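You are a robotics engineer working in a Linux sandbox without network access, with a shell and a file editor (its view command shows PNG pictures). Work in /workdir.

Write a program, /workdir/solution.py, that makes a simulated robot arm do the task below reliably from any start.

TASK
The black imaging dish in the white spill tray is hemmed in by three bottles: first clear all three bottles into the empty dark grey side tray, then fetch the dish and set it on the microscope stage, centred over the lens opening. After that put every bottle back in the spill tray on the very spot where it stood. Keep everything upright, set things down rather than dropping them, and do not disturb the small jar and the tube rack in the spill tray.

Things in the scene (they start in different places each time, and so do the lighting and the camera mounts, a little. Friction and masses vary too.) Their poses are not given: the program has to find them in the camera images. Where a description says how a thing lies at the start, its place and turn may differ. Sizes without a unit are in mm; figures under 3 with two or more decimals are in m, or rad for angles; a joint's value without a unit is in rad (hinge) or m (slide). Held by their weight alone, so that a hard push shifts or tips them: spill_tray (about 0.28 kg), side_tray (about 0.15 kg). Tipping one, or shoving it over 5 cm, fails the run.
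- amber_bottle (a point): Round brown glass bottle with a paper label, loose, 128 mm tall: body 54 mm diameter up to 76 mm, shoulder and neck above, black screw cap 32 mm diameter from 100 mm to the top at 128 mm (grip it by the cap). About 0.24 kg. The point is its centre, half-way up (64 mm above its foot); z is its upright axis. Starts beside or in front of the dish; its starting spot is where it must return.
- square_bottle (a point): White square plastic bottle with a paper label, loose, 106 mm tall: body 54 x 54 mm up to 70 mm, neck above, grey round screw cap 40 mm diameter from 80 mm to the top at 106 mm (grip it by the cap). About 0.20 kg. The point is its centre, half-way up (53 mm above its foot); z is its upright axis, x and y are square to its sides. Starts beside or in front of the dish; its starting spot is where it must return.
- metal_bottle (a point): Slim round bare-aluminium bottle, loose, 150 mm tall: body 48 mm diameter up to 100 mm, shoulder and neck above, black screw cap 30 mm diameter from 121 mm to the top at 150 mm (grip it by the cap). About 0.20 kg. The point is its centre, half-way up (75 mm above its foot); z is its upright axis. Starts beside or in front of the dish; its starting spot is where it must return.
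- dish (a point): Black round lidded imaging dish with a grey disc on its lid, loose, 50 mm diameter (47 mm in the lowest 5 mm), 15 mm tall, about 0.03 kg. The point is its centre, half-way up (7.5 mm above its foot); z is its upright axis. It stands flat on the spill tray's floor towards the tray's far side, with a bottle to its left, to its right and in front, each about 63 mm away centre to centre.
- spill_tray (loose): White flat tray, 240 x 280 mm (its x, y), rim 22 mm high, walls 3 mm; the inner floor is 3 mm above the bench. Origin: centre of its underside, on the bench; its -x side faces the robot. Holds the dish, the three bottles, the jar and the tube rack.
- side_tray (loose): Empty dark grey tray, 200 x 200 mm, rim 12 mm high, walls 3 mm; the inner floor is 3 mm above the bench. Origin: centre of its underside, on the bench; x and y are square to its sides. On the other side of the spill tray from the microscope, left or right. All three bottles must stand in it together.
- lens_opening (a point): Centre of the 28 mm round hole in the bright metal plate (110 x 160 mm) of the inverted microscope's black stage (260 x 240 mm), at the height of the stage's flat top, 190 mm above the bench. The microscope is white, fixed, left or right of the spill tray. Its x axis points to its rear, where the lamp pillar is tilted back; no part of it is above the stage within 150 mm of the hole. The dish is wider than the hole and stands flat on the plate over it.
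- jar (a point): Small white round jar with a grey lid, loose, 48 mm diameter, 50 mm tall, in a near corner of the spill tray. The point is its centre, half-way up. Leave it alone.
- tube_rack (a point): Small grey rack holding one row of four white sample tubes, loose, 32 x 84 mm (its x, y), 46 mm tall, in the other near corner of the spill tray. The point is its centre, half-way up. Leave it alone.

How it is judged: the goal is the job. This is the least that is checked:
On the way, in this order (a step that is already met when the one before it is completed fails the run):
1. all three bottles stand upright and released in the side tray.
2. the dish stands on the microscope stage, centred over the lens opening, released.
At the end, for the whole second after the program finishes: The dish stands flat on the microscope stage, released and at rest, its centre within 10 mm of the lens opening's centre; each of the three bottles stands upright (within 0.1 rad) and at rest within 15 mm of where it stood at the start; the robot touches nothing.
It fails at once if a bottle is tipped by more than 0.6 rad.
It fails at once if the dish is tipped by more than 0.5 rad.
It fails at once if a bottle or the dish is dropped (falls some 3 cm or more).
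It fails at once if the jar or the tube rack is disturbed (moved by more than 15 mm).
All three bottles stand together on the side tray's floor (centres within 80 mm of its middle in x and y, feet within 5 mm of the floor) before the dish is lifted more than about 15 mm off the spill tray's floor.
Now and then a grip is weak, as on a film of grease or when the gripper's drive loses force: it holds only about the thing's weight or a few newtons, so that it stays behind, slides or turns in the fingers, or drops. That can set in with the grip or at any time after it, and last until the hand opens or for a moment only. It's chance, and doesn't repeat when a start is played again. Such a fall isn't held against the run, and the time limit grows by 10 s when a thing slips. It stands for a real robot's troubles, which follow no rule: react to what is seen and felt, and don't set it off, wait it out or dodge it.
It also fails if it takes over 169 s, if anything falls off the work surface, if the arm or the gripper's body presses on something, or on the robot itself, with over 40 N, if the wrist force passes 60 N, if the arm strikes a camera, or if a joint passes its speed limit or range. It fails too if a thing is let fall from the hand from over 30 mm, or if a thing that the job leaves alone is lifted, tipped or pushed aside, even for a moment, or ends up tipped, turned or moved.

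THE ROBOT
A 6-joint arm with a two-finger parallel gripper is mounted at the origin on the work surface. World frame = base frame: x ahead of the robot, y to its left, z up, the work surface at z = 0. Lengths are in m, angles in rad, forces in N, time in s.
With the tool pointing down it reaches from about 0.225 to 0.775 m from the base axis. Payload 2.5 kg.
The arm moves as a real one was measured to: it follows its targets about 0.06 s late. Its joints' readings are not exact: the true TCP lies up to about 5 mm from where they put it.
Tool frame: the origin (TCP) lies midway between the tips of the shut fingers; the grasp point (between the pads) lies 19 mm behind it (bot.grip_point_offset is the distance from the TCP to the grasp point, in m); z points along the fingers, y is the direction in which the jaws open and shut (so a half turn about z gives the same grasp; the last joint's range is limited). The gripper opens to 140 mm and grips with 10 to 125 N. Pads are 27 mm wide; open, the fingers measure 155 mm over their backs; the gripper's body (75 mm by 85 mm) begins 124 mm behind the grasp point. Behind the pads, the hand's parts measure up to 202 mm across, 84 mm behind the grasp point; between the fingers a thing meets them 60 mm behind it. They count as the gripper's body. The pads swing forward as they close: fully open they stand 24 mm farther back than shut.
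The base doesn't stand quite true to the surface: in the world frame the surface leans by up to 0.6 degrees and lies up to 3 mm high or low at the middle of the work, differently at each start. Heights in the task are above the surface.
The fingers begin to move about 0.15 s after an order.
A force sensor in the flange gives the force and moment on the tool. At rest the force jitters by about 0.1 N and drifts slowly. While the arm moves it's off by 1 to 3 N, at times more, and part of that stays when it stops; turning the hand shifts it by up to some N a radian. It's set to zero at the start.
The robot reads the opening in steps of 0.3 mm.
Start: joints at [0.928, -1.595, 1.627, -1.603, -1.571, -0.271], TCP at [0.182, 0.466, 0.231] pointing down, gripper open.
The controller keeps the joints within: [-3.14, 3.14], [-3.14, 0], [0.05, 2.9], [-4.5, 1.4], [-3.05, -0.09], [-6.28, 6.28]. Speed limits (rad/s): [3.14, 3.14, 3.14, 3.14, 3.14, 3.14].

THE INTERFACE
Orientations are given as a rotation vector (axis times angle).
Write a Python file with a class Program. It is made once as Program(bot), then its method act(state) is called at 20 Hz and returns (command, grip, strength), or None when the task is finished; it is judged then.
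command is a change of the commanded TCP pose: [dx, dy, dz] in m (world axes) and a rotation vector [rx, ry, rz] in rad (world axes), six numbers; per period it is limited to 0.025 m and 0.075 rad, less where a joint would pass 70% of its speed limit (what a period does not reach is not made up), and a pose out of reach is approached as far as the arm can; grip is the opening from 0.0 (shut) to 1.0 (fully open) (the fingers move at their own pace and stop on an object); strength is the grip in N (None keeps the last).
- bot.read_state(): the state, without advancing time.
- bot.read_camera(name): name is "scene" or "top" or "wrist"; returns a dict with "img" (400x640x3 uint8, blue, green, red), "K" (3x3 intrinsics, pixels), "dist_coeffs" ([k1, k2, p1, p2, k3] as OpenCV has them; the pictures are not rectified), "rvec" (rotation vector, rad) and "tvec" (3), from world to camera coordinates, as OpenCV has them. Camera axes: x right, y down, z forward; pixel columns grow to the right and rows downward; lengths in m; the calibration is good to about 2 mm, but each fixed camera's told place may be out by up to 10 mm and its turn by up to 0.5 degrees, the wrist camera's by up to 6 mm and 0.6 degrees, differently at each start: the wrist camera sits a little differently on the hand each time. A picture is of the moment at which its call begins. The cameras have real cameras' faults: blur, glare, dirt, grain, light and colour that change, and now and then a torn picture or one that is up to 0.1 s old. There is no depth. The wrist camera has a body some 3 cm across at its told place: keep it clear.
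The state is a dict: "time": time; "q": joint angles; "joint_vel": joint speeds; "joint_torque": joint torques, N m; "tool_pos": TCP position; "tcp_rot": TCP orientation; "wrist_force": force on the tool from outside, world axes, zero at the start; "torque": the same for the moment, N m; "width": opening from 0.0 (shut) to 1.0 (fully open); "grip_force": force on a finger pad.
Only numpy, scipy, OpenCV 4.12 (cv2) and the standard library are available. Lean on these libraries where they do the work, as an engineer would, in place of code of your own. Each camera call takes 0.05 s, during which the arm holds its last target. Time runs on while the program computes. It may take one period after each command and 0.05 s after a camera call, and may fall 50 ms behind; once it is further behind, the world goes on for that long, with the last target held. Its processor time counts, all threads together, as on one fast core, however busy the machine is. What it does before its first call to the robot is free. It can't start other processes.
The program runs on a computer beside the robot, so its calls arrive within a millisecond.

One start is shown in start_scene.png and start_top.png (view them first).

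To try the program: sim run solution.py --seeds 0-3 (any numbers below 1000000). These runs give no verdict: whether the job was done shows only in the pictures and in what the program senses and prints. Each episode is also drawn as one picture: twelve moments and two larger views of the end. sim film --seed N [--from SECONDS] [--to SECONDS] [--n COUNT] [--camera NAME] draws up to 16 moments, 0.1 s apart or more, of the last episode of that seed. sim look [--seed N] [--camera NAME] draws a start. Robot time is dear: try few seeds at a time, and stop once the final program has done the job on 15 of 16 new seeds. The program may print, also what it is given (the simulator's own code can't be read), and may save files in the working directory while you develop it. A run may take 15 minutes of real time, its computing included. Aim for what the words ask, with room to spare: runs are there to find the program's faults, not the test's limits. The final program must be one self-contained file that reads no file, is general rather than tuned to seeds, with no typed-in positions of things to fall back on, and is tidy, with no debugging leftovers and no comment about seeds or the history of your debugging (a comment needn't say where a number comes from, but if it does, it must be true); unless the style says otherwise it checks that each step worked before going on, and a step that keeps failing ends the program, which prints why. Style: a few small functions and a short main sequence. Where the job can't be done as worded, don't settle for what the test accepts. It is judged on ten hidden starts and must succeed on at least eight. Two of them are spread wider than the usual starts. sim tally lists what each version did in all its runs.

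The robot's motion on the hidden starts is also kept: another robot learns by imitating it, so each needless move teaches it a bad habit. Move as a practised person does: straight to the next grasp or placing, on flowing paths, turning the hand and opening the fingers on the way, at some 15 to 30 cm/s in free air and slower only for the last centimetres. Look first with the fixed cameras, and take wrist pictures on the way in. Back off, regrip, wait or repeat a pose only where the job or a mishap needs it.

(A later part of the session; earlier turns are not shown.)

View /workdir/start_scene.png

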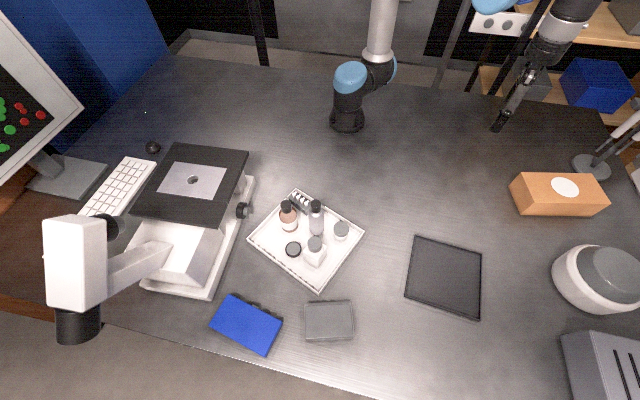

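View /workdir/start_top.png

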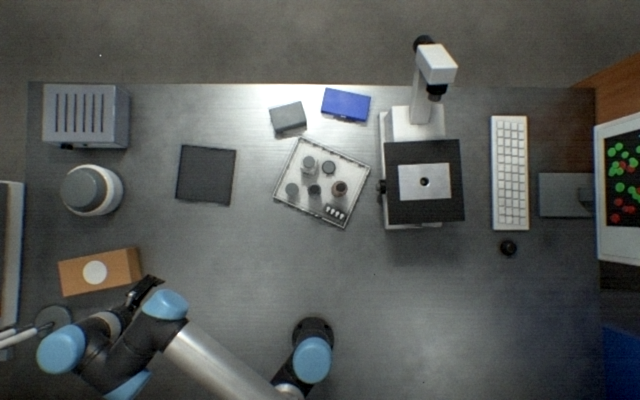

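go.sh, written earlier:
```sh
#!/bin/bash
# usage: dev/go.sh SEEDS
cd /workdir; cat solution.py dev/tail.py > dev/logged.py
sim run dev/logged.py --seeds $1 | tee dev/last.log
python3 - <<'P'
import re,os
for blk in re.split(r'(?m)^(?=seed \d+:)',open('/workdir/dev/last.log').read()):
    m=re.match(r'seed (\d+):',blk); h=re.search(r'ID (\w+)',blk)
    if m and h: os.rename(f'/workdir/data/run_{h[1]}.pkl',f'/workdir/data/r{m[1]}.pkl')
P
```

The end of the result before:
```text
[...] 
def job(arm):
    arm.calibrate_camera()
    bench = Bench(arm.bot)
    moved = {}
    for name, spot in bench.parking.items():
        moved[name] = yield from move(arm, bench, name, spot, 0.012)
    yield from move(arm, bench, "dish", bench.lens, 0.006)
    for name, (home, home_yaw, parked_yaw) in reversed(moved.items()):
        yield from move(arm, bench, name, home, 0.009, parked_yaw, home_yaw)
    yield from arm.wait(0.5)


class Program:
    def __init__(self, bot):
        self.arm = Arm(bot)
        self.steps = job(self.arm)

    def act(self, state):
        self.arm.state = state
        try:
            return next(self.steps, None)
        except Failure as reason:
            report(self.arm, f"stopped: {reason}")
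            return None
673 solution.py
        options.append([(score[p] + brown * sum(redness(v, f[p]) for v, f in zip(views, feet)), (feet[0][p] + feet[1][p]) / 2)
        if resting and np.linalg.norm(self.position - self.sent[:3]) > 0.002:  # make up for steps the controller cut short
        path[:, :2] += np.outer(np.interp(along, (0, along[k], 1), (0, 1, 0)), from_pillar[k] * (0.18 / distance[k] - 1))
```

```bash
cd /workdir && cat -n solution.py | sed -n 1,340p
```

```bash
cd /workdir && cat -n solution.py | sed -n 340,700p
```

```bash
cd /workdir && cat dev/go.sh; ls dev; sim tally | tail -40
```

```text
     1	"""Clear three bottles into the side tray, put the dish on the microscope, put the bottles back."""
     2	import itertools
     3	from collections import deque, namedtuple
     4	
     5	import cv2
     6	import numpy as np
     7	from scipy.ndimage import maximum_filter
     8	from scipy.spatial import ConvexHull
     9	from scipy.spatial.distance import pdist
    10	from scipy.spatial.transform import Rotation
    11	
    12	cv2.setNumThreads(1)
    13	
    14	# The gripped cylinder (radius, from low to top), the footprint's radius, and the fingers' opening for it.
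    15	Shape = namedtuple("Shape", "radius low top body opening")
    16	SHAPES = {
    17	    "amber bottle": Shape(0.016, 0.100, 0.128, 0.027, 0.062),
    18	    "square bottle": Shape(0.020, 0.080, 0.106, 0.038, 0.070),
    19	    "metal bottle": Shape(0.015, 0.121, 0.150, 0.024, 0.060),
    20	    "dish": Shape(0.025, 0.003, 0.015, 0.025, 0.070),
    21	}
    22	BOTTLES = list(SHAPES)[:3]
    23	FLOOR, STAGE_TOP = 0.003, 0.190
    24	CARRY_HEIGHT = 0.082  # of a carried foot: clears the jar even if the cap has slid to the fingertips
    25	PERIOD, MAX_OPENING, GRIP_FORCE = 0.05, 0.140, 25.0
    26	FAST, RISE, NEAR, CREEP, TURN_RATE = 0.27, 0.2, 0.065, 0.02, 1.0  # m/s, and rad/s
    27	OPEN_TIPS = 0.003  # how far the fingertips stand behind the TCP when open for the dish
    28	TRIES = 5
    29	UP = np.array([0.0, 0.0, 1.0])
    30	
    31	
    32	class Failure(Exception):
    33	    """The job cannot go on."""
    34	
    35	
    36	class Mishap(Exception):
    37	    """A step went wrong and can be tried again, once the thing has been found."""
    38	
    39	
    40	class LeftBehind(Mishap):
    41	    """The thing slipped out of the fingers over the place where it stood."""
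    42	
    43	
    44	# ---------------------------------------------------------------- geometry
    45	
    46	def turn(angle):
    47	    """Matrix that turns row vectors anticlockwise: xy @ turn(angle)."""
    48	    return np.array([[np.cos(angle), np.sin(angle)], [-np.sin(angle), np.cos(angle)]])
    49	
    50	
    51	def at_height(xy, z):
    52	    xy = np.asarray(xy, float)[..., :2]
    53	    return np.concatenate([xy, np.broadcast_to(z, xy.shape[:-1])[..., None]], -1)
    54	
    55	
    56	def plan_distance(a, b):
    57	    return np.linalg.norm(a[..., :2] - b[..., :2], axis=-1)
    58	
    59	
    60	def grid(low, high, step):
    61	    return np.stack(np.meshgrid(*[np.arange(a, b + step / 2, step) for a, b in zip(low, high)]), -1)
    62	
    63	
    64	def polyline(corners, parts):
    65	    corners = np.array(corners, float)
    66	    return np.vstack([np.linspace(a, b, parts, endpoint=False) for a, b in zip(corners, corners[1:])] + [corners[-1]])
    67	
    68	
    69	def rectangle(x, y, parts):
    70	    return polyline(np.array([(1, 1), (-1, 1), (-1, -1), (1, -1), (1, 1)]) * (x / 2, y / 2), parts)
    71	
    72	
    73	def circle(radius, parts):
    74	    angles = np.linspace(0, 2 * np.pi, parts + 1)
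    75	    return radius * np.c_[np.cos(angles), np.sin(angles)]
    76	
    77	
    78	def silhouette(eye, feet, radius, low, top):
    79	    """Anticlockwise outlines, as seen from eye, of upright cylinders over the points feet."""
    80	    to_eye = eye - feet
    81	    half = np.arccos(np.minimum(radius / np.hypot(to_eye[..., :1], to_eye[..., 1:2]), 0.999))
    82	    arc, side = np.linspace(-1, 1, 11), np.array([1, 2, 3]) / 3
    83	    angles = np.concatenate([half * arc, half + 0 * side, np.pi + (np.pi - half) * arc[1:], -half + 0 * side], -1)
    84	    angles = angles + np.arctan2(to_eye[..., 1:2], to_eye[..., :1])
    85	    heights = low + (top - low) * np.r_[np.zeros(11), side, np.ones(10), 1 - side]
    86	    return feet[..., None, :] + at_height(radius * np.stack([np.cos(angles), np.sin(angles)], -1), heights)
    87	
    88	
    89	# ---------------------------------------------------------------- pictures
    90	
    91	def sample(image, pixels):
    92	    values = cv2.remap(image, np.float32(pixels).reshape(-1, pixels.shape[-2], 2), None, cv2.INTER_LINEAR)
    93	    return values.reshape(pixels.shape[:-1] + image.shape[2:])
    94	
    95	
    96	def edge_field(grey):
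    97	    """Gradient directions, near unit length at clear edges whatever the lighting."""
    98	    slope = cv2.merge([cv2.Sobel(grey, cv2.CV_32F, 1, 0), cv2.Sobel(grey, cv2.CV_32F, 0, 1)])
    99	    scale = cv2.magnitude(slope[..., 0], slope[..., 1]) + 0.07 * (cv2.blur(grey, (7, 7)) + 25)
   100	    return slope / scale[..., None]
   101	
   102	
   103	class View:
   104	    """A picture (the median of several, if asked for) with its camera's calibration."""
   105	
   106	    def __init__(self, bot, name, count=1):
   107	        shots = [bot.read_camera(name) for _ in range(count)]
   108	        self.image = np.sort([s["img"] for s in shots], 0)[count // 2] if count > 1 else shots[0]["img"]
   109	        self.K, self.distortion = np.array(shots[0]["K"]), np.ravel(shots[0]["dist_coeffs"])
   110	        self.R = Rotation.from_rotvec(np.ravel(shots[0]["rvec"])).as_matrix()
   111	        self.eye = -self.R.T @ np.ravel(shots[0]["tvec"])
   112	        self.close = name == "wrist"
   113	        blur = 1.1 if self.close else 0.8
   114	        self.grey = cv2.GaussianBlur(np.float32(cv2.cvtColor(self.image, cv2.COLOR_BGR2GRAY)), (0, 0), blur)
   115	        self.edges = edge_field(self.grey)
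   116	
   117	    def project(self, points):
   118	        """Like cv2.projectPoints, without the Jacobian, which is too slow for dense searches."""
   119	        p = np.float32(points - self.eye) @ np.float32(self.R.T)
   120	        xy = p[..., :2] / np.maximum(p[..., 2:], 0.01)
   121	        r2 = np.minimum(xy[..., :1] ** 2 + xy[..., 1:] ** 2, 1.9)
   122	        k1, k2 = np.float32(self.distortion[:2])
   123	        return xy * (1 + r2 * (k1 + r2 * k2)) * np.float32(np.diag(self.K)[:2]) + np.float32(self.K[:2, 2])
   124	
   125	    def match(self, lines, signed=True):
   126	        """How well 3-D polylines lie on edges, up to 1; if signed, on edges that are dark on their left."""
   127	        pixels = self.project(lines)
   128	        along = np.diff(pixels, axis=-2)
   129	        edge = sample(self.edges, pixels[..., :-1, :] + along / 2)
   130	        length = np.hypot(along[..., 0], along[..., 1]) + 1e-6
   131	        strength = np.hypot(edge[..., 0], edge[..., 1]) + 1e-6
   132	        cosine = (edge[..., 1] * along[..., 0] - edge[..., 0] * along[..., 1]) / (length * strength)
   133	        agreement = cosine * np.square(cosine) if signed else np.square(np.square(cosine) * np.square(cosine) * cosine)
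   134	        return (strength * agreement * length).sum(-1) / length.sum(-1)
   135	
   136	    def match_lid(self, feet):
   137	        """Score the grey disc on the lid of a dish standing on each of the points feet."""
   138	        return self.match(feet[..., None, :] + at_height(circle(0.0195, 20)[::-1], SHAPES["dish"].top))
   139	
   140	    def match_thing(self, name, feet):
   141	        """Score a thing standing on each of the points feet. From afar a cap is a dark blob; from
   142	        close its top is a sharp disc, which may be lighter or darker than what lies behind it."""
   143	        radius, low, top = SHAPES[name][:3]
   144	        outline = silhouette(self.eye, feet, radius, low, top)
   145	        if name == "dish":
   146	            return 0.6 * self.match(outline) + 0.4 * self.match_lid(feet)
   147	        disc = self.match(feet[..., None, :] + at_height(circle(radius - 0.001, 24), top), signed=False)
   148	        if self.close:
   149	            return 0.3 * self.match(outline, signed=False) + 0.7 * disc
   150	        return 0.6 * self.match(outline) + 0.4 * disc
   151	
   152	
   153	def climb(score, start, reach, step, rounds=3):
   154	    """Coarse-to-fine grid search round start; returns the best point and its score."""
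   155	    best, reach, step = np.array(start, float), np.array(reach, float), np.array(step, float)
   156	    for _ in range(rounds):
   157	        axes = [np.arange(-round(r / s), round(r / s) + 1) * s for r, s in zip(reach, step)]
   158	        tried = best + np.stack(np.meshgrid(*axes), -1).reshape(-1, len(best))
   159	        scores = score(tried)
   160	        best, reach, step = tried[scores.argmax()], np.minimum(reach, step * 0.8), step * 0.4
   161	    return best, scores.max()
   162	
   163	
   164	# ---------------------------------------------------------------- the fixed cameras
   165	
   166	def outline_scores(view, cells, height, outlines, yaws, signed):
   167	    """Scores [yaw, row, column] of flat outlines centred on each cell of a plan view."""
   168	    step = cells[0, 1, 0] - cells[0, 0, 0]
   169	    half = int(max(np.linalg.norm(line, axis=1).max() for line in outlines) / step) + 1
   170	    plan = grid(cells[0, 0] - half * step, cells[-1, -1] + half * step, step)
   171	    field = edge_field(sample(view.grey, view.project(at_height(plan, height)))).view(np.complex64)
   172	    field = cv2.GaussianBlur((field if signed else field * field).view(np.float32), (0, 0), 0.7)
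   173	    points = np.vstack([line[1:] + line[:-1] for line in outlines]) / 2
   174	    along = np.vstack([np.diff(line, axis=0) for line in outlines]) @ (1, 1j)
   175	    scores = []
   176	    for yaw in yaws:
   177	        normals = (-1j * along / abs(along) * np.exp(1j * yaw)) ** (1 if signed else 2)
   178	        template = np.zeros((2 * half + 1, 2 * half + 1, 1), np.complex64)
   179	        column, row = np.rint(points @ turn(yaw) / step).astype(int).T + half
   180	        np.add.at(template, (row, column, 0), normals / len(points))
   181	        scores.append(cv2.matchTemplate(field, template.view(np.float32), cv2.TM_CCORR))
   182	    return np.array(scores)
   183	
   184	
   185	def find_outline(views, what, low, high, height, outlines, yaws, signed=True):
   186	    """Pose (x, y, yaw) of a flat outline in each of two views, which must roughly agree."""
   187	    cells, yaws = grid(low, high, 0.004), np.radians(yaws)
   188	    scores = [outline_scores(view, cells, height, outlines, yaws, signed) for view in views]
   189	    poses = []
   190	    for own, other in (scores, scores[::-1]):
   191	        total = own + maximum_filter(other, (3, 15, 15))
   192	        if total.max() < 0.6:
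   193	            raise Failure(f"cannot find the {what}")
   194	        k, row, column = np.unravel_index(total.argmax(), total.shape)
   195	        poses.append(np.r_[cells[row, column], yaws[k]])
   196	    return np.array(poses)
   197	
   198	
   199	def redness(view, foot):
   200	    """How brown the shoulder of a bottle standing on foot looks."""
   201	    blue, green, red = np.log(sample(view.image, view.project(foot + at_height(circle(0.021, 12), 0.082))) + 10.0).T
   202	    return np.mean(red - green)
   203	
   204	
   205	def find_things(views, tray, disparity):
   206	    """Feet of the bottles and the dish: the best set of matches, in both views, that do not overlap.
   207	    disparity is roughly how far the second view misplaces things against the first."""
   208	    cells = grid((-0.1, -0.125), (0.105, 0.125), 0.0025)
   209	    x, y = cells[..., 0], abs(cells[..., 1])
   210	    feet = [at_height(cells @ turn(tray[2]) + tray[:2] + share * disparity, FLOOR) for share in (-0.5, 0.5)]
   211	    top, scene = [np.array([view.match_thing(name, f) for name in SHAPES]) for view, f in zip(views, feet)]
   212	    top = (top + maximum_filter(top, (1, 3, 3))) / 2
   213	    top[:, (x < -0.04) & (y > 0.055)] -= 0.5  # the near corners hold the jar and the rack
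   214	    top[-1, (x < -0.02) | (y > 0.07)] -= 1  # the dish stands towards the far side
   215	    shift = max(itertools.product(range(-6, 7), repeat=2),
   216	                key=lambda cells_by: (top + np.roll(scene, cells_by, (1, 2))).max((1, 2)).sum())
   217	    feet[1] = np.roll(feet[1], shift, (0, 1))
   218	    options = []
   219	    for name, score in zip(SHAPES, top + np.roll(scene, shift, (1, 2))):
   220	        peaks = sorted(zip(*np.nonzero(score == maximum_filter(score, 9))), key=lambda p: -score[p])[:5]
   221	        brown = 2.0 * (name == "amber bottle")
   222	        options.append([(score[p] + brown * sum(redness(v, f[p]) for v, f in zip(views, feet)), (feet[0][p] + feet[1][p]) / 2)
   223	                        for p in peaks])
   224	
   225	    def merit(choice):
   226	        scores, spots = zip(*choice)
   227	        strayed = np.maximum(np.linalg.norm(spots - spots[-1], axis=1) - 0.115, 0).sum()
   228	        return sum(scores) - 10 * strayed - 10 * (pdist(spots).min() < 0.046)
   229	
   230	    choice = max(itertools.product(*options), key=merit)
   231	    if merit(choice) < 3:
   232	        raise Failure("cannot find the dish and the three bottles")
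   233	    return {name: spot for name, (_, spot) in zip(SHAPES, choice)}
   234	
   235	
   236	class Bench:
   237	    """Where things are believed to be: first from the fixed cameras, later refined from the wrist."""
   238	
   239	    def __init__(self, bot):
   240	        views = [View(bot, name, 3) for name in ("top", "scene")]
   241	        stage = [rectangle(0.11, 0.16, 24)[::-1], circle(0.014, 16), rectangle(0.26, 0.24, 10)]
   242	        lens = find_outline(views, "microscope", (0.28, -0.6), (0.72, 0.6), STAGE_TOP, stage, range(-20, 21, 4))
   243	        self.lens, self.stage_yaw = at_height(lens.mean(0), STAGE_TOP), lens[:, 2].mean()
   244	        self.tray = find_outline(views, "spill tray", (0.34, -0.24), (0.74, 0.24), 0.018,
   245	                                 [rectangle(0.238, 0.278, 40)], range(-72, 73, 3), signed=False).mean(0)
   246	        away = np.sign(self.tray[1] - self.lens[1])
   247	        right, left = sorted([self.tray[1] + away * 0.18, away * 0.64])
   248	        sides = find_outline(views, "side tray", (0.26, right), (0.74, left), 0.008,
   249	                             [rectangle(0.2, 0.2, 40)], range(-45, 45, 5))
   250	        self.feet = find_things(views, self.tray, (lens[1] - lens[0] + sides[1] - sides[0])[:2] / 2)
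   251	        self.parking = plan_parking(self.feet, sides.mean(0), away)
   252	        self.aligned = False
   253	
   254	    def stage_gap(self, points):
   255	        """How far the points lie outside the stage, in plan."""
   256	        return (abs((points[..., :2] - self.lens[:2]) @ turn(-self.stage_yaw)) - (0.13, 0.12)).max(-1)
   257	
   258	    def rim_gap(self, points):
   259	        """How far the points lie from the spill tray's rim, in plan."""
   260	        return abs((abs((points[..., :2] - self.tray[:2]) @ turn(-self.tray[2])) - (0.118, 0.138)).max(-1))
   261	
   262	    def bottle_gaps(self, points, but):
   263	        """For each other bottle: how far the points lie outside its footprint, and its shape."""
   264	        return [(plan_distance(points, self.feet[name]) - SHAPES[name].body, SHAPES[name])
   265	                for name in BOTTLES if name != but]
   266	
   267	
   268	# ---------------------------------------------------------------- the wrist camera
   269	
   270	def align_bench(arm, bench):
   271	    """Remove the fixed cameras' common error by matching the dish and the bottles as a group."""
   272	    def score(shifts):
   273	        return np.mean([view.match_thing(name, foot + at_height(shifts, 0)) for name, foot in bench.feet.items()], 0)
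   274	
   275	    for _ in range(TRIES):
   276	        view = arm.look()
   277	        shift, quality = climb(score, (0, 0), (0.024, 0.024), (0.002, 0.002), rounds=2)
   278	        if quality > 0.33:
   279	            for point in (bench.tray, bench.lens, *bench.feet.values(), *bench.parking.values()):
   280	                point[:2] += shift
   281	            bench.aligned = True
   282	            return
   283	    raise Failure("the wrist camera does not see the bottles where the fixed cameras do")
   284	
   285	
   286	def sight(arm, bench, name, reach):
   287	    """Look for a thing within reach of where it is believed to stand; True if it is seen."""
   288	    def score(feet):
   289	        return view.match_thing(name, feet) - 0.1 * np.square((feet - bench.feet[name]) / reach).sum(-1)
   290	
   291	    for _ in range(2):
   292	        view = arm.look()
   293	        foot, quality = climb(score, bench.feet[name], (reach, reach, 0), [0.0015] * 3)
   294	        if quality > 0.3:
   295	            bench.feet[name][:] = foot
   296	            return True
   297	    return False
   298	
   299	
   300	def sight_lens(arm, bench):
   301	    """Refine the lens opening from the outline of its plate, since the carried dish hides the hole."""
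   302	    plate = rectangle(0.11, 0.16, 10)[::-1] @ (1, 1j)
   303	
   304	    def score(poses):
   305	        x, y, z, yaw = poses.T[..., None]
   306	        line = plate * np.exp(1j * yaw) + x + 1j * y
   307	        return view.match(at_height(np.stack([line.real, line.imag], -1), z))
   308	
   309	    for _ in range(TRIES):
   310	        view = arm.look()
   311	        pose, quality = climb(score, np.r_[bench.lens, bench.stage_yaw],
   312	                              (0.018, 0.018, 0.005, 0.04), (0.002, 0.002, 0.005, 0.02))
   313	        if quality > 0.4:
   314	            bench.lens[:2], bench.stage_yaw = pose[:2], pose[3]
   315	            return
   316	    raise Failure("cannot see the plate on the stage")
   317	
   318	
   319	def search(arm, bench, name):
   320	    """Look widely for a lost thing, on the bench or the stage; True if it is seen standing."""
   321	    view, top = arm.look(3), UP * SHAPES[name].top
   322	    cells = grid((-0.18, -0.18), (0.18, 0.18), 0.003).reshape(-1, 2) + bench.feet[name][:2]
   323	    feet = at_height(cells, np.where(bench.stage_gap(cells) < 0, STAGE_TOP, FLOOR))
   324	    pixels = view.project(feet + top)
   325	    free = (pixels[:, 1] < 210) | ((abs(pixels[:, 0] - 285) < 90) & (pixels[:, 1] < 290))  # not behind the open hand
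   326	    for other in SHAPES.keys() - {name}:
   327	        free &= plan_distance(pixels, view.project(bench.feet[other] + UP * SHAPES[other].top)) > 20
   328	    for corner in np.array([(-0.08, 0.092), (-0.08, -0.092)]) @ turn(bench.tray[2]) + bench.tray[:2]:
   329	        free &= plan_distance(pixels, view.project(at_height(corner, 0.05))) > 30  # the jar's lid looks like a cap
   330	    scores = free * view.match_thing(name, feet) - 0.7 * plan_distance(feet, bench.feet[name])
   331	    best = scores.argmax()
   332	    bench.feet[name][:] = feet[best]
   333	    return scores[best] > 0.4 and (name != "dish" or view.match_lid(feet[[best]])[0] > 0.15)
   334	
   335	
   336	# ---------------------------------------------------------------- the arm
   337	
   338	class Arm:
   339	    """Moves an aim (x, y, z, yaw) along straight legs and commands its running average,
   340	    which rounds the corners and eases the starts and stops."""
```

```text
   340	    which rounds the corners and eases the starts and stops."""
   341	    WINDOW = np.hanning(11)[1:-1] / np.hanning(11).sum()
   342	
   343	    def __init__(self, bot):
   344	        self.bot, self.state = bot, bot.read_state()
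   345	        self.sent = np.r_[self.position, np.arctan2(self.rotation[1, 0], self.rotation[0, 0])]
   346	        self.opening = MAX_OPENING
   347	        self.forces = deque([0.0], 12)
   348	        self.halt()
   349	        self.camera_error = np.zeros(3)
   350	
   351	    @property
   352	    def position(self):
   353	        return np.array(self.state["tool_pos"])
   354	
   355	    @property
   356	    def rotation(self):
   357	        return Rotation.from_rotvec(self.state["tcp_rot"]).as_matrix()
   358	
   359	    @property
   360	    def width(self):
   361	        return self.state["width"] * MAX_OPENING
   362	
   363	    @property
   364	    def push(self):
   365	        """The recent rise of the upward force on the tool."""
   366	        return self.state["wrist_force"][2] - np.median(self.forces)
   367	
   368	    def calibrate_camera(self):
   369	        """Find the wrist camera's mounting error, in the tool frame, from where it sees the open pads."""
   370	        view = View(self.bot, "wrist", 3)
   371	        x, y, z = 0.013, 0.071, -0.024
   372	        pad = polyline([(-x, y, z - 0.03), (-x, y, z), (x, y, z), (x, y + 0.007, z), (x, y + 0.007, z - 0.03)], 5)
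   373	
   374	        def score(errors):
   375	            return sum(view.match((line - errors[:, None]) @ self.rotation.T + self.position)
   376	                       for line in (pad[::-1], pad * (1, -1, 1))) / 2
   377	
   378	        self.camera_error, quality = climb(score, np.zeros(3), (0.009, 0.009, 0.008), (0.001, 0.001, 0.002))
   379	        if quality < 0.3:
   380	            raise Failure("the wrist camera does not see the fingers")
   381	
   382	    def look(self, count=1):
   383	        view = View(self.bot, "wrist", count)
   384	        view.eye = view.eye + self.rotation @ self.camera_error
   385	        return view
   386	
   387	    def halt(self):
   388	        """Stay where the hand is now."""
   389	        self.aim = np.r_[self.position, self.sent[3]]
   390	        self.trail = deque([self.aim] * len(self.WINDOW), len(self.WINDOW))
   391	
   392	    def command(self):
   393	        self.forces.append(self.state["wrist_force"][2])
   394	        resting = np.ptp(self.trail, axis=0).max() == 0 and abs(self.state["joint_vel"]).max() < 0.01
   395	        if resting and np.linalg.norm(self.position - self.sent[:3]) > 0.002:  # make up for steps the controller cut short
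   396	            self.sent[:3] = self.position
   397	        self.trail.append(self.aim)
   398	        pose = self.WINDOW @ np.array(self.trail)
   399	        change = pose - self.sent
   400	        change *= min(1, 0.024 / (np.linalg.norm(change[:3]) + 1e-9))
   401	        self.sent = self.sent + change
   402	        return np.r_[change[:3], 0, 0, change[3]], self.opening / MAX_OPENING, GRIP_FORCE
   403	
   404	    def go(self, point, speed, yaw=None, least=0.0):
   405	        goal = np.r_[point, self.aim[3] if yaw is None else yaw]
   406	        seconds = max(np.linalg.norm(goal[:3] - self.aim[:3]) / speed, abs(goal[3] - self.aim[3]) / TURN_RATE, least)
   407	        for self.aim in np.linspace(self.aim, goal, int(np.ceil(seconds / PERIOD - 0.2)) + 1)[1:]:
   408	            yield self.command()
   409	
   410	    def travel(self, corners, yaw):
   411	        """Rise to the first corner, then pass through the others while turning to yaw."""
   412	        yield from self.go(corners[0], RISE)
   413	        run = np.cumsum(np.linalg.norm(np.diff(corners, axis=0), axis=1) + 1e-9)
   414	        for corner, angle in zip(corners[1:], self.aim[3] + (yaw - self.aim[3]) * run / run[-1]):
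   415	            yield from self.go(corner, FAST, angle)
   416	
   417	    def wait(self, seconds):
   418	        for _ in range(round(seconds / PERIOD)):
   419	            yield self.command()
   420	
   421	
   422	def until(condition, moves):
   423	    """Run moves, but stop as soon as condition() holds; True if it did."""
   424	    for command in moves:
   425	        yield command
   426	        if condition():
   427	            return True
   428	    return False
   429	
   430	
   431	# ---------------------------------------------------------------- planning
   432	
   433	def plan_parking(feet, side_tray, away):
   434	    """Spots in the side tray for the bottles, in the order that leaves the clearest straight paths."""
   435	    def clearance(plan):
   436	        standing, gaps = dict(feet), []
   437	        for name, spot in plan.items():
   438	            path = np.linspace(feet[name], spot, 40)
   439	            gaps += [np.linalg.norm(path - standing[other], axis=1).min() - SHAPES[name].body - SHAPES[other].body
   440	                     for other in BOTTLES if other != name]
   441	            standing[name] = spot
   442	        overreach = max(np.linalg.norm(list(plan.values()), axis=1).max() - 0.75, 0)
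   443	        return np.minimum(gaps, 0.03).sum() - 0.3 * overreach
   444	
   445	    zigzags = [np.array([(x, 0.048 * away), (-x, 0), (x, -0.048 * away)]) for x in (0.044, -0.044)]
   446	    rows = [at_height(zigzag @ turn(side_tray[2]) + side_tray[:2], FLOOR) for zigzag in zigzags]
   447	    return max((dict(zip(order, row)) for order in itertools.permutations(BOTTLES) for row in rows), key=clearance)
   448	
   449	
   450	def hand_yaw(bench, name, foot, liked):
   451	    """The yaw nearest to the liked one at which the hand, holding a thing at foot, is clear of the rest."""
   452	    def cost(yaw):
   453	        span = foot + at_height(np.linspace((0, -0.05), (0, 0.05), 11) @ turn(yaw), 0)
   454	        gaps = [gap.min() + shape.body - shape.radius - 0.022 for gap, shape in bench.bottle_gaps(span, name)]
   455	        gaps.append(bench.stage_gap(span).min() - 0.04)
   456	        if name == "dish":
   457	            gaps.append(bench.rim_gap(span).min() - 0.003)
   458	        return np.maximum(0.02 - np.array(gaps), 0).sum() + 0.005 * abs(yaw - liked)
   459	
   460	    return liked if foot[2] > STAGE_TOP / 2 else min(liked + np.radians(np.arange(-90, 91, 5)), key=cost)
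   461	
   462	
   463	def route(bench, name, start, end, radius, snug=False):
   464	    """Corners of the lowest taut path from start to end that bends round the lamp pillar and takes a body
   465	    of this radius over the stage and the bottles. If snug, it may start or end close beside them."""
   466	    path, along = np.linspace(start, end, 41), np.linspace(0, 1, 41)
   467	    from_pillar = path[:, :2] - bench.lens[:2] - (0.2, 0) @ turn(bench.stage_yaw)
   468	    distance = np.linalg.norm(from_pillar, axis=1)
   469	    bend = [k for k in [distance.argmin()] if 0 < k < 40 and distance[k] < 0.18]
   470	    for k in bend:
   471	        path[:, :2] += np.outer(np.interp(along, (0, along[k], 1), (0, 1, 0)), from_pillar[k] * (0.18 / distance[k] - 1))
   472	    obstacles = [(bench.stage_gap(path) - 0.035, STAGE_TOP + 0.03)]
   473	    obstacles += [(gap - 0.008, FLOOR + shape.top + 0.025) for gap, shape in bench.bottle_gaps(path, name)]
   474	    for gap, height in obstacles:
   475	        room = min(radius, gap[0] - 0.002, gap[-1] - 0.002) if snug else radius
   476	        path[:, 2] = np.maximum(path[:, 2], maximum_filter(gap < room, 3) * height)
   477	    peaks = np.sort(ConvexHull(np.vstack([np.c_[along, path[:, 2]], (0, -1), (1, -1)])).vertices)[:-2]
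   478	    return at_height(path, np.interp(along, along[peaks], path[peaks, 2]))[sorted({*peaks, *bend})]
   479	
   480	
   481	# ---------------------------------------------------------------- handling
   482	
   483	def guarded(arm, moves):
   484	    """Run moves on which nothing should be touched."""
   485	    if (yield from until(lambda: arm.push > 10, moves)):
   486	        arm.halt()
   487	        raise Mishap("the hand met something on the way")
   488	
   489	
   490	def touch_down(arm, point):
   491	    """Go down to a point where a surface is expected, and stop when it is felt; True if it was."""
   492	    if (yield from until(lambda: arm.push > 6, arm.go(point + UP * 0.01, NEAR))):
   493	        arm.halt()
   494	    felt = yield from until(lambda: arm.push > 3.5, arm.go(point - UP * 0.016, CREEP))
   495	    if felt:
   496	        arm.halt()
   497	    return felt
   498	
   499	
   500	def approach(arm, bench, name, yaw):
   501	    """Bring the open fingers down over a thing, sighting it on the way."""
   502	    shape, foot = SHAPES[name], bench.feet[name]
   503	    yaw = hand_yaw(bench, name, foot, yaw)
   504	    if bench.aligned:
   505	        arm.opening = shape.opening
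   506	        above = at_height(foot, max(foot[2] + shape.top + 0.04, 0.09))
   507	        yield from guarded(arm, arm.travel(route(bench, name, arm.aim[:3], above, 0.06), yaw))
   508	    else:  # the first time, come in higher and with the fingers wide apart, to see the whole tray
   509	        above = at_height(foot, 0.23)
   510	        yield from guarded(arm, arm.travel(route(bench, name, arm.aim[:3], above, 0.1), yaw))
   511	        yield from arm.go(above - UP * 0.03, NEAR, least=0.35)
   512	        align_bench(arm, bench)
   513	        arm.opening = shape.opening
   514	    yield from guarded(arm, arm.go(foot + UP * (shape.low + 0.022), RISE, least=0.4))
   515	    if not sight(arm, bench, name, 0.012):
   516	        raise Mishap(f"the {name} is not where it was")
   517	    if name == "dish":  # too flat to grip by sight alone: feel for the floor with the fingertips
   518	        if not (yield from touch_down(arm, foot - UP * OPEN_TIPS)):
   519	            raise Mishap("the fingers did not feel the floor beside the dish")
   520	        foot[2] = arm.position[2] + OPEN_TIPS
   521	
   522	
   523	def holding(arm, name):
   524	    return abs(arm.width - 2 * SHAPES[name].radius) < 0.006
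   525	
   526	
   527	def grip(arm, bench, name):
   528	    """Settle round a thing and close; returns how far the TCP is ahead of its foot (tool x) and above it."""
   529	    foot = bench.feet[name]
   530	    level = foot + UP * (0.002 if name == "dish" else SHAPES[name].low + 0.002)
   531	    moves = arm.go(level, NEAR)
   532	    yield from moves if level[2] > arm.aim[2] else guarded(arm, moves)
   533	    yield from arm.wait(0.25)
   534	    sight(arm, bench, name, 0.008)
   535	    if plan_distance(foot, arm.aim) > 0.005:
   536	        yield from arm.go(at_height(foot, level[2]), NEAR)
   537	        yield from arm.wait(0.25)
   538	    arm.opening = 0.0
   539	    yield from until(lambda: arm.state["grip_force"] > 0.7 * GRIP_FORCE, arm.wait(0.7))
   540	    yield from arm.wait(0.05)
   541	    if not holding(arm, name):
   542	        raise Mishap(f"the fingers did not close on the {name}")
   543	    return (arm.position - foot)[:2] @ turn(arm.aim[3])[0], arm.position[2] - foot[2]
   544	
   545	
   546	def let_go(arm, name):
   547	    arm.opening = SHAPES[name].opening
   548	    yield from until(lambda: arm.width > 2 * SHAPES[name].radius + 0.003, arm.wait(0.6))
   549	
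   550	
   551	def carry(arm, bench, name, spot, yaw, hold, wary):
   552	    """Lift the held thing and set it on spot. If wary, and the grip is felt to weaken while the thing is
   553	    still over the place it came from, it is set down there again. Returns whether it reached spot."""
   554	    def weak():
   555	        return wary and arm.state["grip_force"] < 0.8 * GRIP_FORCE and plan_distance(arm.position, foot) < 0.02
   556	
   557	    foot, (ahead, up) = bench.feet[name], hold
   558	    offset = at_height(ahead * turn(yaw)[0], up)
   559	    start = at_height(arm.aim, max(CARRY_HEIGHT, foot[2] + 0.04))
   560	    above = at_height(spot + offset, max(CARRY_HEIGHT, spot[2] + 0.05))
   561	    if name == "dish":  # the fingers stand out beside it
   562	        corners = route(bench, name, start, above, 0.045)
   563	    else:
   564	        corners = route(bench, name, start, above, SHAPES[name].body, snug=True)
   565	    turned_back = yield from until(weak, arm.travel(corners + UP * up, yaw))
   566	    if turned_back:
   567	        report(arm, f"the grip on the {name} is weak; setting it down to grip it afresh")
   568	        arm.halt()
   569	        spot, offset = foot, at_height(ahead * turn(arm.aim[3])[0], up)
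   570	    elif name == "dish":
   571	        yield from arm.go(spot + offset + UP * 0.018, NEAR, least=0.55)
   572	        sight_lens(arm, bench)
   573	    else:
   574	        yield from arm.go(spot + offset + UP * 0.04, RISE * 0.7)
   575	    yield from touch_down(arm, spot + offset)
   576	    if not turned_back:  # a larger change in height than the surface can have means that it slid in the fingers
   577	        felt = arm.position - offset
   578	        foot[:] = at_height(felt, np.clip(felt[2], spot[2] - 0.006, spot[2] + 0.006))
   579	    return not turned_back
   580	
   581	
   582	def keep_hold(arm, bench, name, moves):
   583	    """Run moves and pass on their result, but stop if the thing leaves the fingers."""
   584	    while holding(arm, name):
   585	        try:
   586	            yield next(moves)
   587	        except StopIteration as end:
   588	            return end.value
   589	    arm.halt()
   590	    if plan_distance(arm.position, bench.feet[name]) < 0.012:
   591	        raise LeftBehind(f"the {name} stayed behind")
   592	    bench.feet[name][:2] = arm.position[:2]
   593	    raise Mishap(f"the {name} slipped out of the fingers")
   594	
   595	
   596	def withdraw(arm, bench, name):
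   597	    """Rise off a released thing and check that it stands."""
   598	    yield from arm.go(arm.aim[:3] + UP * 0.01, RISE)
   599	    seen = sight(arm, bench, name, 0.015)
   600	    yield from arm.go(arm.aim[:3] + UP * (SHAPES[name].top - SHAPES[name].low + 0.018), RISE)
   601	    if not seen:
   602	        raise Mishap(f"the {name} is not seen where it was set down")
   603	
   604	
   605	def find_again(arm, bench, name):
   606	    """Rise for a clear view, and find where a lost thing stands."""
   607	    height = 0.36 if name == "dish" and bench.stage_gap(arm.aim) < 0.1 else 0.22
   608	    yield from arm.go(at_height(arm.aim, max(arm.aim[2], height)), RISE)
   609	    yield from arm.wait(0.1)
   610	    arm.opening = MAX_OPENING
   611	    yield from arm.wait(0.55)
   612	    if not search(arm, bench, name):
   613	        raise Failure(f"cannot find the {name} standing upright")
   614	
   615	
   616	def move(arm, bench, name, spot, tolerance, take_yaw=None, put_yaw=None):
   617	    """Move a thing to within tolerance of spot, trying again after a mishap.
   618	    Returns where it first stood, and the hand's yaws when it was taken and when it was put down."""
   619	    origin = None
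   620	    for _ in range(TRIES):
   621	        try:
   622	            yield from approach(arm, bench, name, arm.aim[3] if take_yaw is None else take_yaw)
   623	            for wary in (True, True, False):
   624	                hold = yield from grip(arm, bench, name)
   625	                origin = origin or (bench.feet[name].copy(), arm.aim[3])
   626	                yaw = hand_yaw(bench, name, spot, arm.aim[3] if put_yaw is None else put_yaw)
   627	                arrived = yield from keep_hold(arm, bench, name, carry(arm, bench, name, spot, yaw, hold, wary))
   628	                yield from let_go(arm, name)
   629	                if arrived:
   630	                    break
   631	            yield from withdraw(arm, bench, name)
   632	        except Mishap as mishap:
   633	            report(arm, mishap)
   634	            yield from let_go(arm, name)
   635	            if not isinstance(mishap, LeftBehind):
   636	                yield from find_again(arm, bench, name)
   637	        error = plan_distance(bench.feet[name], spot)
   638	        if origin and error < tolerance:
   639	            report(arm, f"the {name} is seen {error * 1000:.0f} mm from its spot")
   640	            return *origin, arm.aim[3]
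   641	    raise Failure(f"could not put the {name} in its place in {TRIES} tries")
   642	
   643	
   644	def report(arm, message):
   645	    print(f"{arm.state['time']:5.1f} s: {message}")
   646	
   647	
   648	# ---------------------------------------------------------------- the job
   649	
   650	def job(arm):
   651	    arm.calibrate_camera()
   652	    bench = Bench(arm.bot)
   653	    moved = {}
   654	    for name, spot in bench.parking.items():
   655	        moved[name] = yield from move(arm, bench, name, spot, 0.012)
   656	    yield from move(arm, bench, "dish", bench.lens, 0.006)
   657	    for name, (home, home_yaw, parked_yaw) in reversed(moved.items()):
   658	        yield from move(arm, bench, name, home, 0.009, parked_yaw, home_yaw)
   659	    yield from arm.wait(0.5)
   660	
   661	
   662	class Program:
   663	    def __init__(self, bot):
   664	        self.arm = Arm(bot)
   665	        self.steps = job(self.arm)
   666	
   667	    def act(self, state):
   668	        self.arm.state = state
   669	        try:
   670	            return next(self.steps, None)
   671	        except Failure as reason:
   672	            report(self.arm, f"stopped: {reason}")
   673	            return None
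```

```text
#!/bin/bash
# usage: dev/go.sh SEEDS
cd /workdir; cat solution.py dev/tail.py $2 > dev/logged.py
sim run dev/logged.py --seeds $1 | tee dev/last.log
python3 - <<'P'
import re,os
for blk in re.split(r'(?m)^(?=seed \d+:)',open('/workdir/dev/last.log').read()):
    m=re.match(r'seed (\d+):',blk); h=re.search(r'ID (\w+)',blk)
    if m and h: os.rename(f'/workdir/data/run_{h[1]}.pkl',f'/workdir/data/r{m[1]}.pkl')
P
crop.py
ds.py
ev.py
extra.py
f.py
g.py
go.sh
i1.py
i2.py
inject.py
l.py
last.log
logged.py
snap.log
snap.py
t1.py
t10.py
t11.py
t12.py
t13.py
t14.py
t15.py
t16.py
t2.py
t3.py
t4.py
t5.log
t5.py
t6.py
t7.py
t8.py
t9.py
tail.py
u.py
vis.py
w.py
version 1, dev/snap.py: 72 runs, on seeds 0-71; peak wrist force 0 N, highest fall 0 mm, largest shift of a thing to be left alone 0 mm
version 2, dev/logged.py: 1 runs, on seeds 1; peak wrist force 22 N, highest fall 0 mm, largest shift of a thing to be left alone 4 mm
version 3, dev/logged.py: 4 runs, on seeds 2-5; peak wrist force 76 N, highest fall 0 mm, largest shift of a thing to be left alone 528 mm
version 4, dev/logged.py: 4 runs, on seeds 6-9; peak wrist force 32 N, highest fall 0 mm, largest shift of a thing to be left alone 2 mm
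version 5, dev/logged.py: 4 runs, on seeds 2-5; peak wrist force 22 N, highest fall 0 mm, largest shift of a thing to be left alone 534 mm
version 6, dev/logged.py: 4 runs, on seeds 2,4-5,10; peak wrist force 27 N, highest fall 0 mm, largest shift of a thing to be left alone 2 mm
version 7, dev/logged.py: 2 runs, on seeds 11-12; peak wrist force 14 N, highest fall 67 mm, largest shift of a thing to be left alone 498 mm
version 8, dev/logged.py: 2 runs, on seeds 13-14; peak wrist force 28 N, highest fall 47 mm, largest shift of a thing to be left alone 2 mm
The program as it stands hasn't run.
```

```bash
cd /workdir && cp solution.py dev/before_tidy.py && python3 - <<'P'
s=open('solution.py').read()
def rep(a,b):
    global s
    assert s.count(a)==1,(s.count(a),a)
    s=s.replace(a,b)
rep('''        options.append([(score[p] + brown * sum(redness(v, f[p]) for v, f in zip(views, feet)), (feet[0][p] + feet[1][p]) / 2)
                        for p in peaks])
''','''        options.append([(score[p] + brown * sum(redness(view, f[p]) for view, f in zip(views, feet)),
                         (feet[0][p] + feet[1][p]) / 2) for p in peaks])
''')
rep('''        if resting and np.linalg.norm(self.position - self.sent[:3]) > 0.002:  # make up for steps the controller cut short
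            self.sent[:3] = self.position
''','''        if resting and np.linalg.norm(self.position - self.sent[:3]) > 0.002:
            self.sent[:3] = self.position  # makes up for steps that the controller cut short
''')
rep('''    bend = [k for k in [distance.argmin()] if 0 < k < 40 and distance[k] < 0.18]
    for k in bend:
        path[:, :2] += np.outer(np.interp(along, (0, along[k], 1), (0, 1, 0)), from_pillar[k] * (0.18 / distance[k] - 1))
''','''    nearest, bend = distance.argmin(), []
    if 0 < nearest < 40 and distance[nearest] < 0.18:
        detour = from_pillar[nearest] * (0.18 / distance[nearest] - 1)
        path[:, :2] += np.outer(np.interp(along, (0, along[nearest], 1), (0, 1, 0)), detour)
        bend = [nearest]
''')
rep('''        for self.aim in np.linspace(self.aim, goal, int(np.ceil(seconds / PERIOD - 0.2)) + 1)[1:]:
            yield self.command()
''','''        for aim in np.linspace(self.aim, goal, int(np.ceil(seconds / PERIOD - 0.2)) + 1)[1:]:
            self.aim = aim
            yield self.command()
''')
rep('''    moves = arm.go(level, NEAR)
    yield from moves if level[2] > arm.aim[2] else guarded(arm, moves)
''','''    if level[2] > arm.aim[2]:  # up off the floor that was just felt
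        yield from arm.go(level, NEAR)
    else:
        yield from guarded(arm, arm.go(level, NEAR))
''')
rep('''OPEN_TIPS = 0.003  # how far the fingertips stand behind the TCP when open for the dish
''','''OPEN_TIPS = 0.003  # about how far below a surface the TCP is when fingers open for the dish touch it
''')
rep('''    """Scores [yaw, row, column] of flat outlines centred on each cell of a plan view."""
''','''    """Scores [yaw, row, column] of flat outlines centred on each cell of a plan view.
    Edge directions are complex numbers here; squaring them drops which side is the dark one."""
''')
rep('''        return self.match(feet[..., None, :] + at_height(circle(0.0195, 20)[::-1], SHAPES["dish"].top))
''','''        return self.match(feet[..., None, :] + at_height(circle(0.0195, 20)[::-1], SHAPES["dish"].top))
''')
rep('''    blue, green, red = np.log(sample(view.image, view.project(foot + at_height(circle(0.021, 12), 0.082))) + 10.0).T
''','''    _, green, red = np.log(sample(view.image, view.project(foot + at_height(circle(0.021, 12), 0.082))) + 10.0).T
''')
open('solution.py','w').write(s)
P
awk 'length>120{print FILENAME": "FNR}' solution.py; python3 -m pyflakes solution.py; dev/go.sh 66,27,24,30 && python3 dev/ev.py 66 27 24 30
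```

```text
seed 66: ran (59.3 s, 0.7 s of it while the program computed)
  peaks (forces smoothed over 0.04 s; joint_speed as a share of its limit): {'wrist_N': 14.16, 'joint_speed': 0.27}
  printed:
    ID f09632
      9.8 s: the amber bottle is seen 1 mm from its spot
     16.7 s: the square bottle is seen 1 mm from its spot
     23.9 s: the metal bottle is seen 2 mm from its spot
     32.4 s: the dish is seen 0 mm from its spot
     40.6 s: the metal bottle is seen 1 mm from its spot
     48.0 s: the square bottle is seen 1 mm from its spot
     55.4 s: the amber bottle is seen 4 mm from its spot
seed 27: ran (63.17 s, 0.82 s of it while the program computed)
  peaks (forces smoothed over 0.04 s; joint_speed as a share of its limit): {'wrist_N': 18.1, 'joint_speed': 0.25}
  printed:
    ID 8dc96c
     10.0 s: the amber bottle is seen 2 mm from its spot
     17.8 s: the metal bottle is seen 1 mm from its spot
     25.9 s: the square bottle is seen 1 mm from its spot
     33.9 s: the dish is seen 1 mm from its spot
     43.1 s: the square bottle is seen 0 mm from its spot
     51.2 s: the metal bottle is seen 1 mm from its spot
     59.3 s: the amber bottle is seen 1 mm from its spot
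seed 24: ran (54.45 s, 0.65 s of it while the program computed)
  peaks (forces smoothed over 0.04 s; joint_speed as a share of its limit): {'wrist_N': 17.35, 'joint_speed': 0.25}
  printed:
    ID ffc3be
      8.2 s: the square bottle is seen 2 mm from its spot
     14.8 s: the amber bottle is seen 2 mm from its spot
     21.4 s: the metal bottle is seen 3 mm from its spot
     29.1 s: the dish is seen 1 mm from its spot
     37.2 s: the metal bottle is seen 1 mm from its spot
     44.0 s: the amber bottle is seen 3 mm from its spot
     50.5 s: the square bottle is seen 1 mm from its spot
seed 30: ran (60.52 s, 0.67 s of it while the program computed)
  peaks (forces smoothed over 0.04 s; joint_speed as a share of its limit): {'wrist_N': 16.13, 'joint_speed': 0.25}
  printed:
    ID 4142cd
      9.8 s: the square bottle is seen 1 mm from its spot
     17.2 s: the amber bottle is seen 3 mm from its spot
     24.9 s: the metal bottle is seen 2 mm from its spot
     33.1 s: the dish is seen 1 mm from its spot
     41.6 s: the metal bottle is seen 1 mm from its spot
     49.2 s: the amber bottle is seen 2 mm from its spot
     56.6 s: the square bottle is seen 1 mm from its spot
seed 24 drawn, picture: /workdir/pics/film_97_24.png
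seed 27 drawn, picture: /workdir/pics/film_97_27.png
seed 30 drawn, picture: /workdir/pics/film_97_30.png
seed 66 drawn, picture: /workdir/pics/film_97_66.png
4 run
66 t=57.7 amb 0.6 mm (q 0.71 0.70) squ 14.4 mm (q 0.48 0.49) met 1.5 mm (q 0.81 0.81) | TOP dish-plate [1.3 1.7] dish-hole [ 2.4 -0.7] (q 0.68 0.87) | scene [-0.4  1.3]
27 t=61.6 amb 1.2 mm (q 0.65 0.72) squ 1.5 mm (q 0.62 0.63) met 1.5 mm (q 0.74 0.73) | TOP dish-plate [ 0.1 -0.6] dish-hole [-0.5 -3.2] (q 0.94 0.70) | scene [-1.7 -2.9]
24 t=52.9 amb 2.4 mm (q 0.77 0.73) squ 1.7 mm (q 0.63 0.60) met 3.0 mm (q 0.76 0.79) | TOP dish-plate [2.4 2.3] dish-hole [3.2 0.1] (q 0.95 0.87) | scene [1.7 0.6]
30 t=58.9 amb 1.7 mm (q 0.71 0.73) squ 0.4 mm (q 0.79 0.78) met 1.5 mm (q 0.70 0.71) | TOP dish-plate [-1.7  3.2] dish-hole [-1.6  5.6] (q 0.95 0.89) | scene [-1.5  4.1]
```

```bash
cd /workdir && sim tally | tail -3; cat dev/ev.py
```

View /workdir/pics/film_97_66.png

View /workdir/pics/end.png

```text
version 8, dev/logged.py: 2 runs, on seeds 13-14; peak wrist force 28 N, highest fall 47 mm, largest shift of a thing to be left alone 2 mm
version 9, dev/logged.py: 4 runs, on seeds 24,27,30,66; peak wrist force 18 N, highest fall 0 mm, largest shift of a thing to be left alone 3 mm
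The program as it stands hasn't run.
"""Independent check from the fixed cameras: start against end pictures."""
import sys; sys.path[:0]=['dev','.']
from u import *
import solution as S
class B:
    def __init__(s,c): s.c=c; s.k=-1
    def read_camera(s,n): s.k+=1; return s.c[s.k]
def plate(v,lens,yaw):
    pl=S.rectangle(.11,.16,20)[::-1]@(1,1j)
    def sc(p):
        l=pl*np.exp(1j*p[:,2:])+(p[:,:2]@(1,1j))[:,None]; return v.match(S.at_height(np.stack([l.real,l.imag],-1),.19))
    return S.climb(sc,np.r_[lens[:2],yaw],(.024,.024,.3),(.002,.002,.03),4)
ims=[]
for s in sys.argv[1:]:
    d=run(s); sc=[c for n,_,c,_ in d['shots'] if n=='scene']
    if len(sc)<6: print(s,'no end pictures'); continue
    v0,v1=S.View(B(sc[:3]),'',3),S.View(B(sc[-3:]),'',3); b0=[b for b in d['bel'] if b][0]; out=[]
    for n in S.BOTTLES:
        p,q=S.climb(lambda f:v0.match_thing(n,f),b0[n],(.02,.02,0),[.0015]*3)
        p1,q1=S.climb(lambda f:v1.match_thing(n,f),p,(.02,.02,0),[.0015]*3)
        out.append('%s %.1f mm (q %.2f %.2f)'%(n[:3],np.linalg.norm(p1-p)*1e3,q,q1))
    L,q=plate(v1,b0['lens'],0)
    p,qd=S.climb(lambda f:v1.match_thing('dish',f),S.at_height(L,.19),(.02,.02,0),[.0015]*3)
    tp=[c for n,_,c,_ in d['shots'] if n=='top']; vt=S.View(B(tp[-3:]),'',3); Lt,qt=plate(vt,b0['lens'],0)
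    pt,qdt=S.climb(lambda f:vt.match_thing('dish',f),S.at_height(Lt,.19),(.02,.02,0),[.0015]*3)
    vt0=S.View(B(tp[:3]),'',3); h,qh=S.climb(lambda f:vt0.match(f[:,None]+S.at_height(S.circle(.014,20),0)),S.at_height(Lt,.19),(.006,.006,0),[.001]*3)
    out.append('| TOP dish-plate %s dish-hole %s (q %.2f %.2f)'%(((pt-S.at_height(Lt,0))[:2]*1e3).round(1),((pt-h)[:2]*1e3).round(1),qt,qdt))
    print(s,'t=%.1f'%d['log'][-1][0]['time'],*out,'| scene %s'%((p[:2]-L[:2])*1e3).round(1))
    for v,c in ((v0,b0['dish']-(.03,0,-.05)),(v1,b0['dish']-(.03,0,-.05)),(v1,b0['lens'])):
        u,w=v.project(c).astype(int); im=cv2.resize(cv2.getRectSubPix(v.image,(150,130),(float(u),float(w))),None,fx=2,fy=2,interpolation=cv2.INTER_CUBIC)
        cv2.putText(im,s,(5,20),0,.7,(0,255,255),2); ims.append(im)
cv2.imwrite('pics/end.png',grid(ims,6))
```

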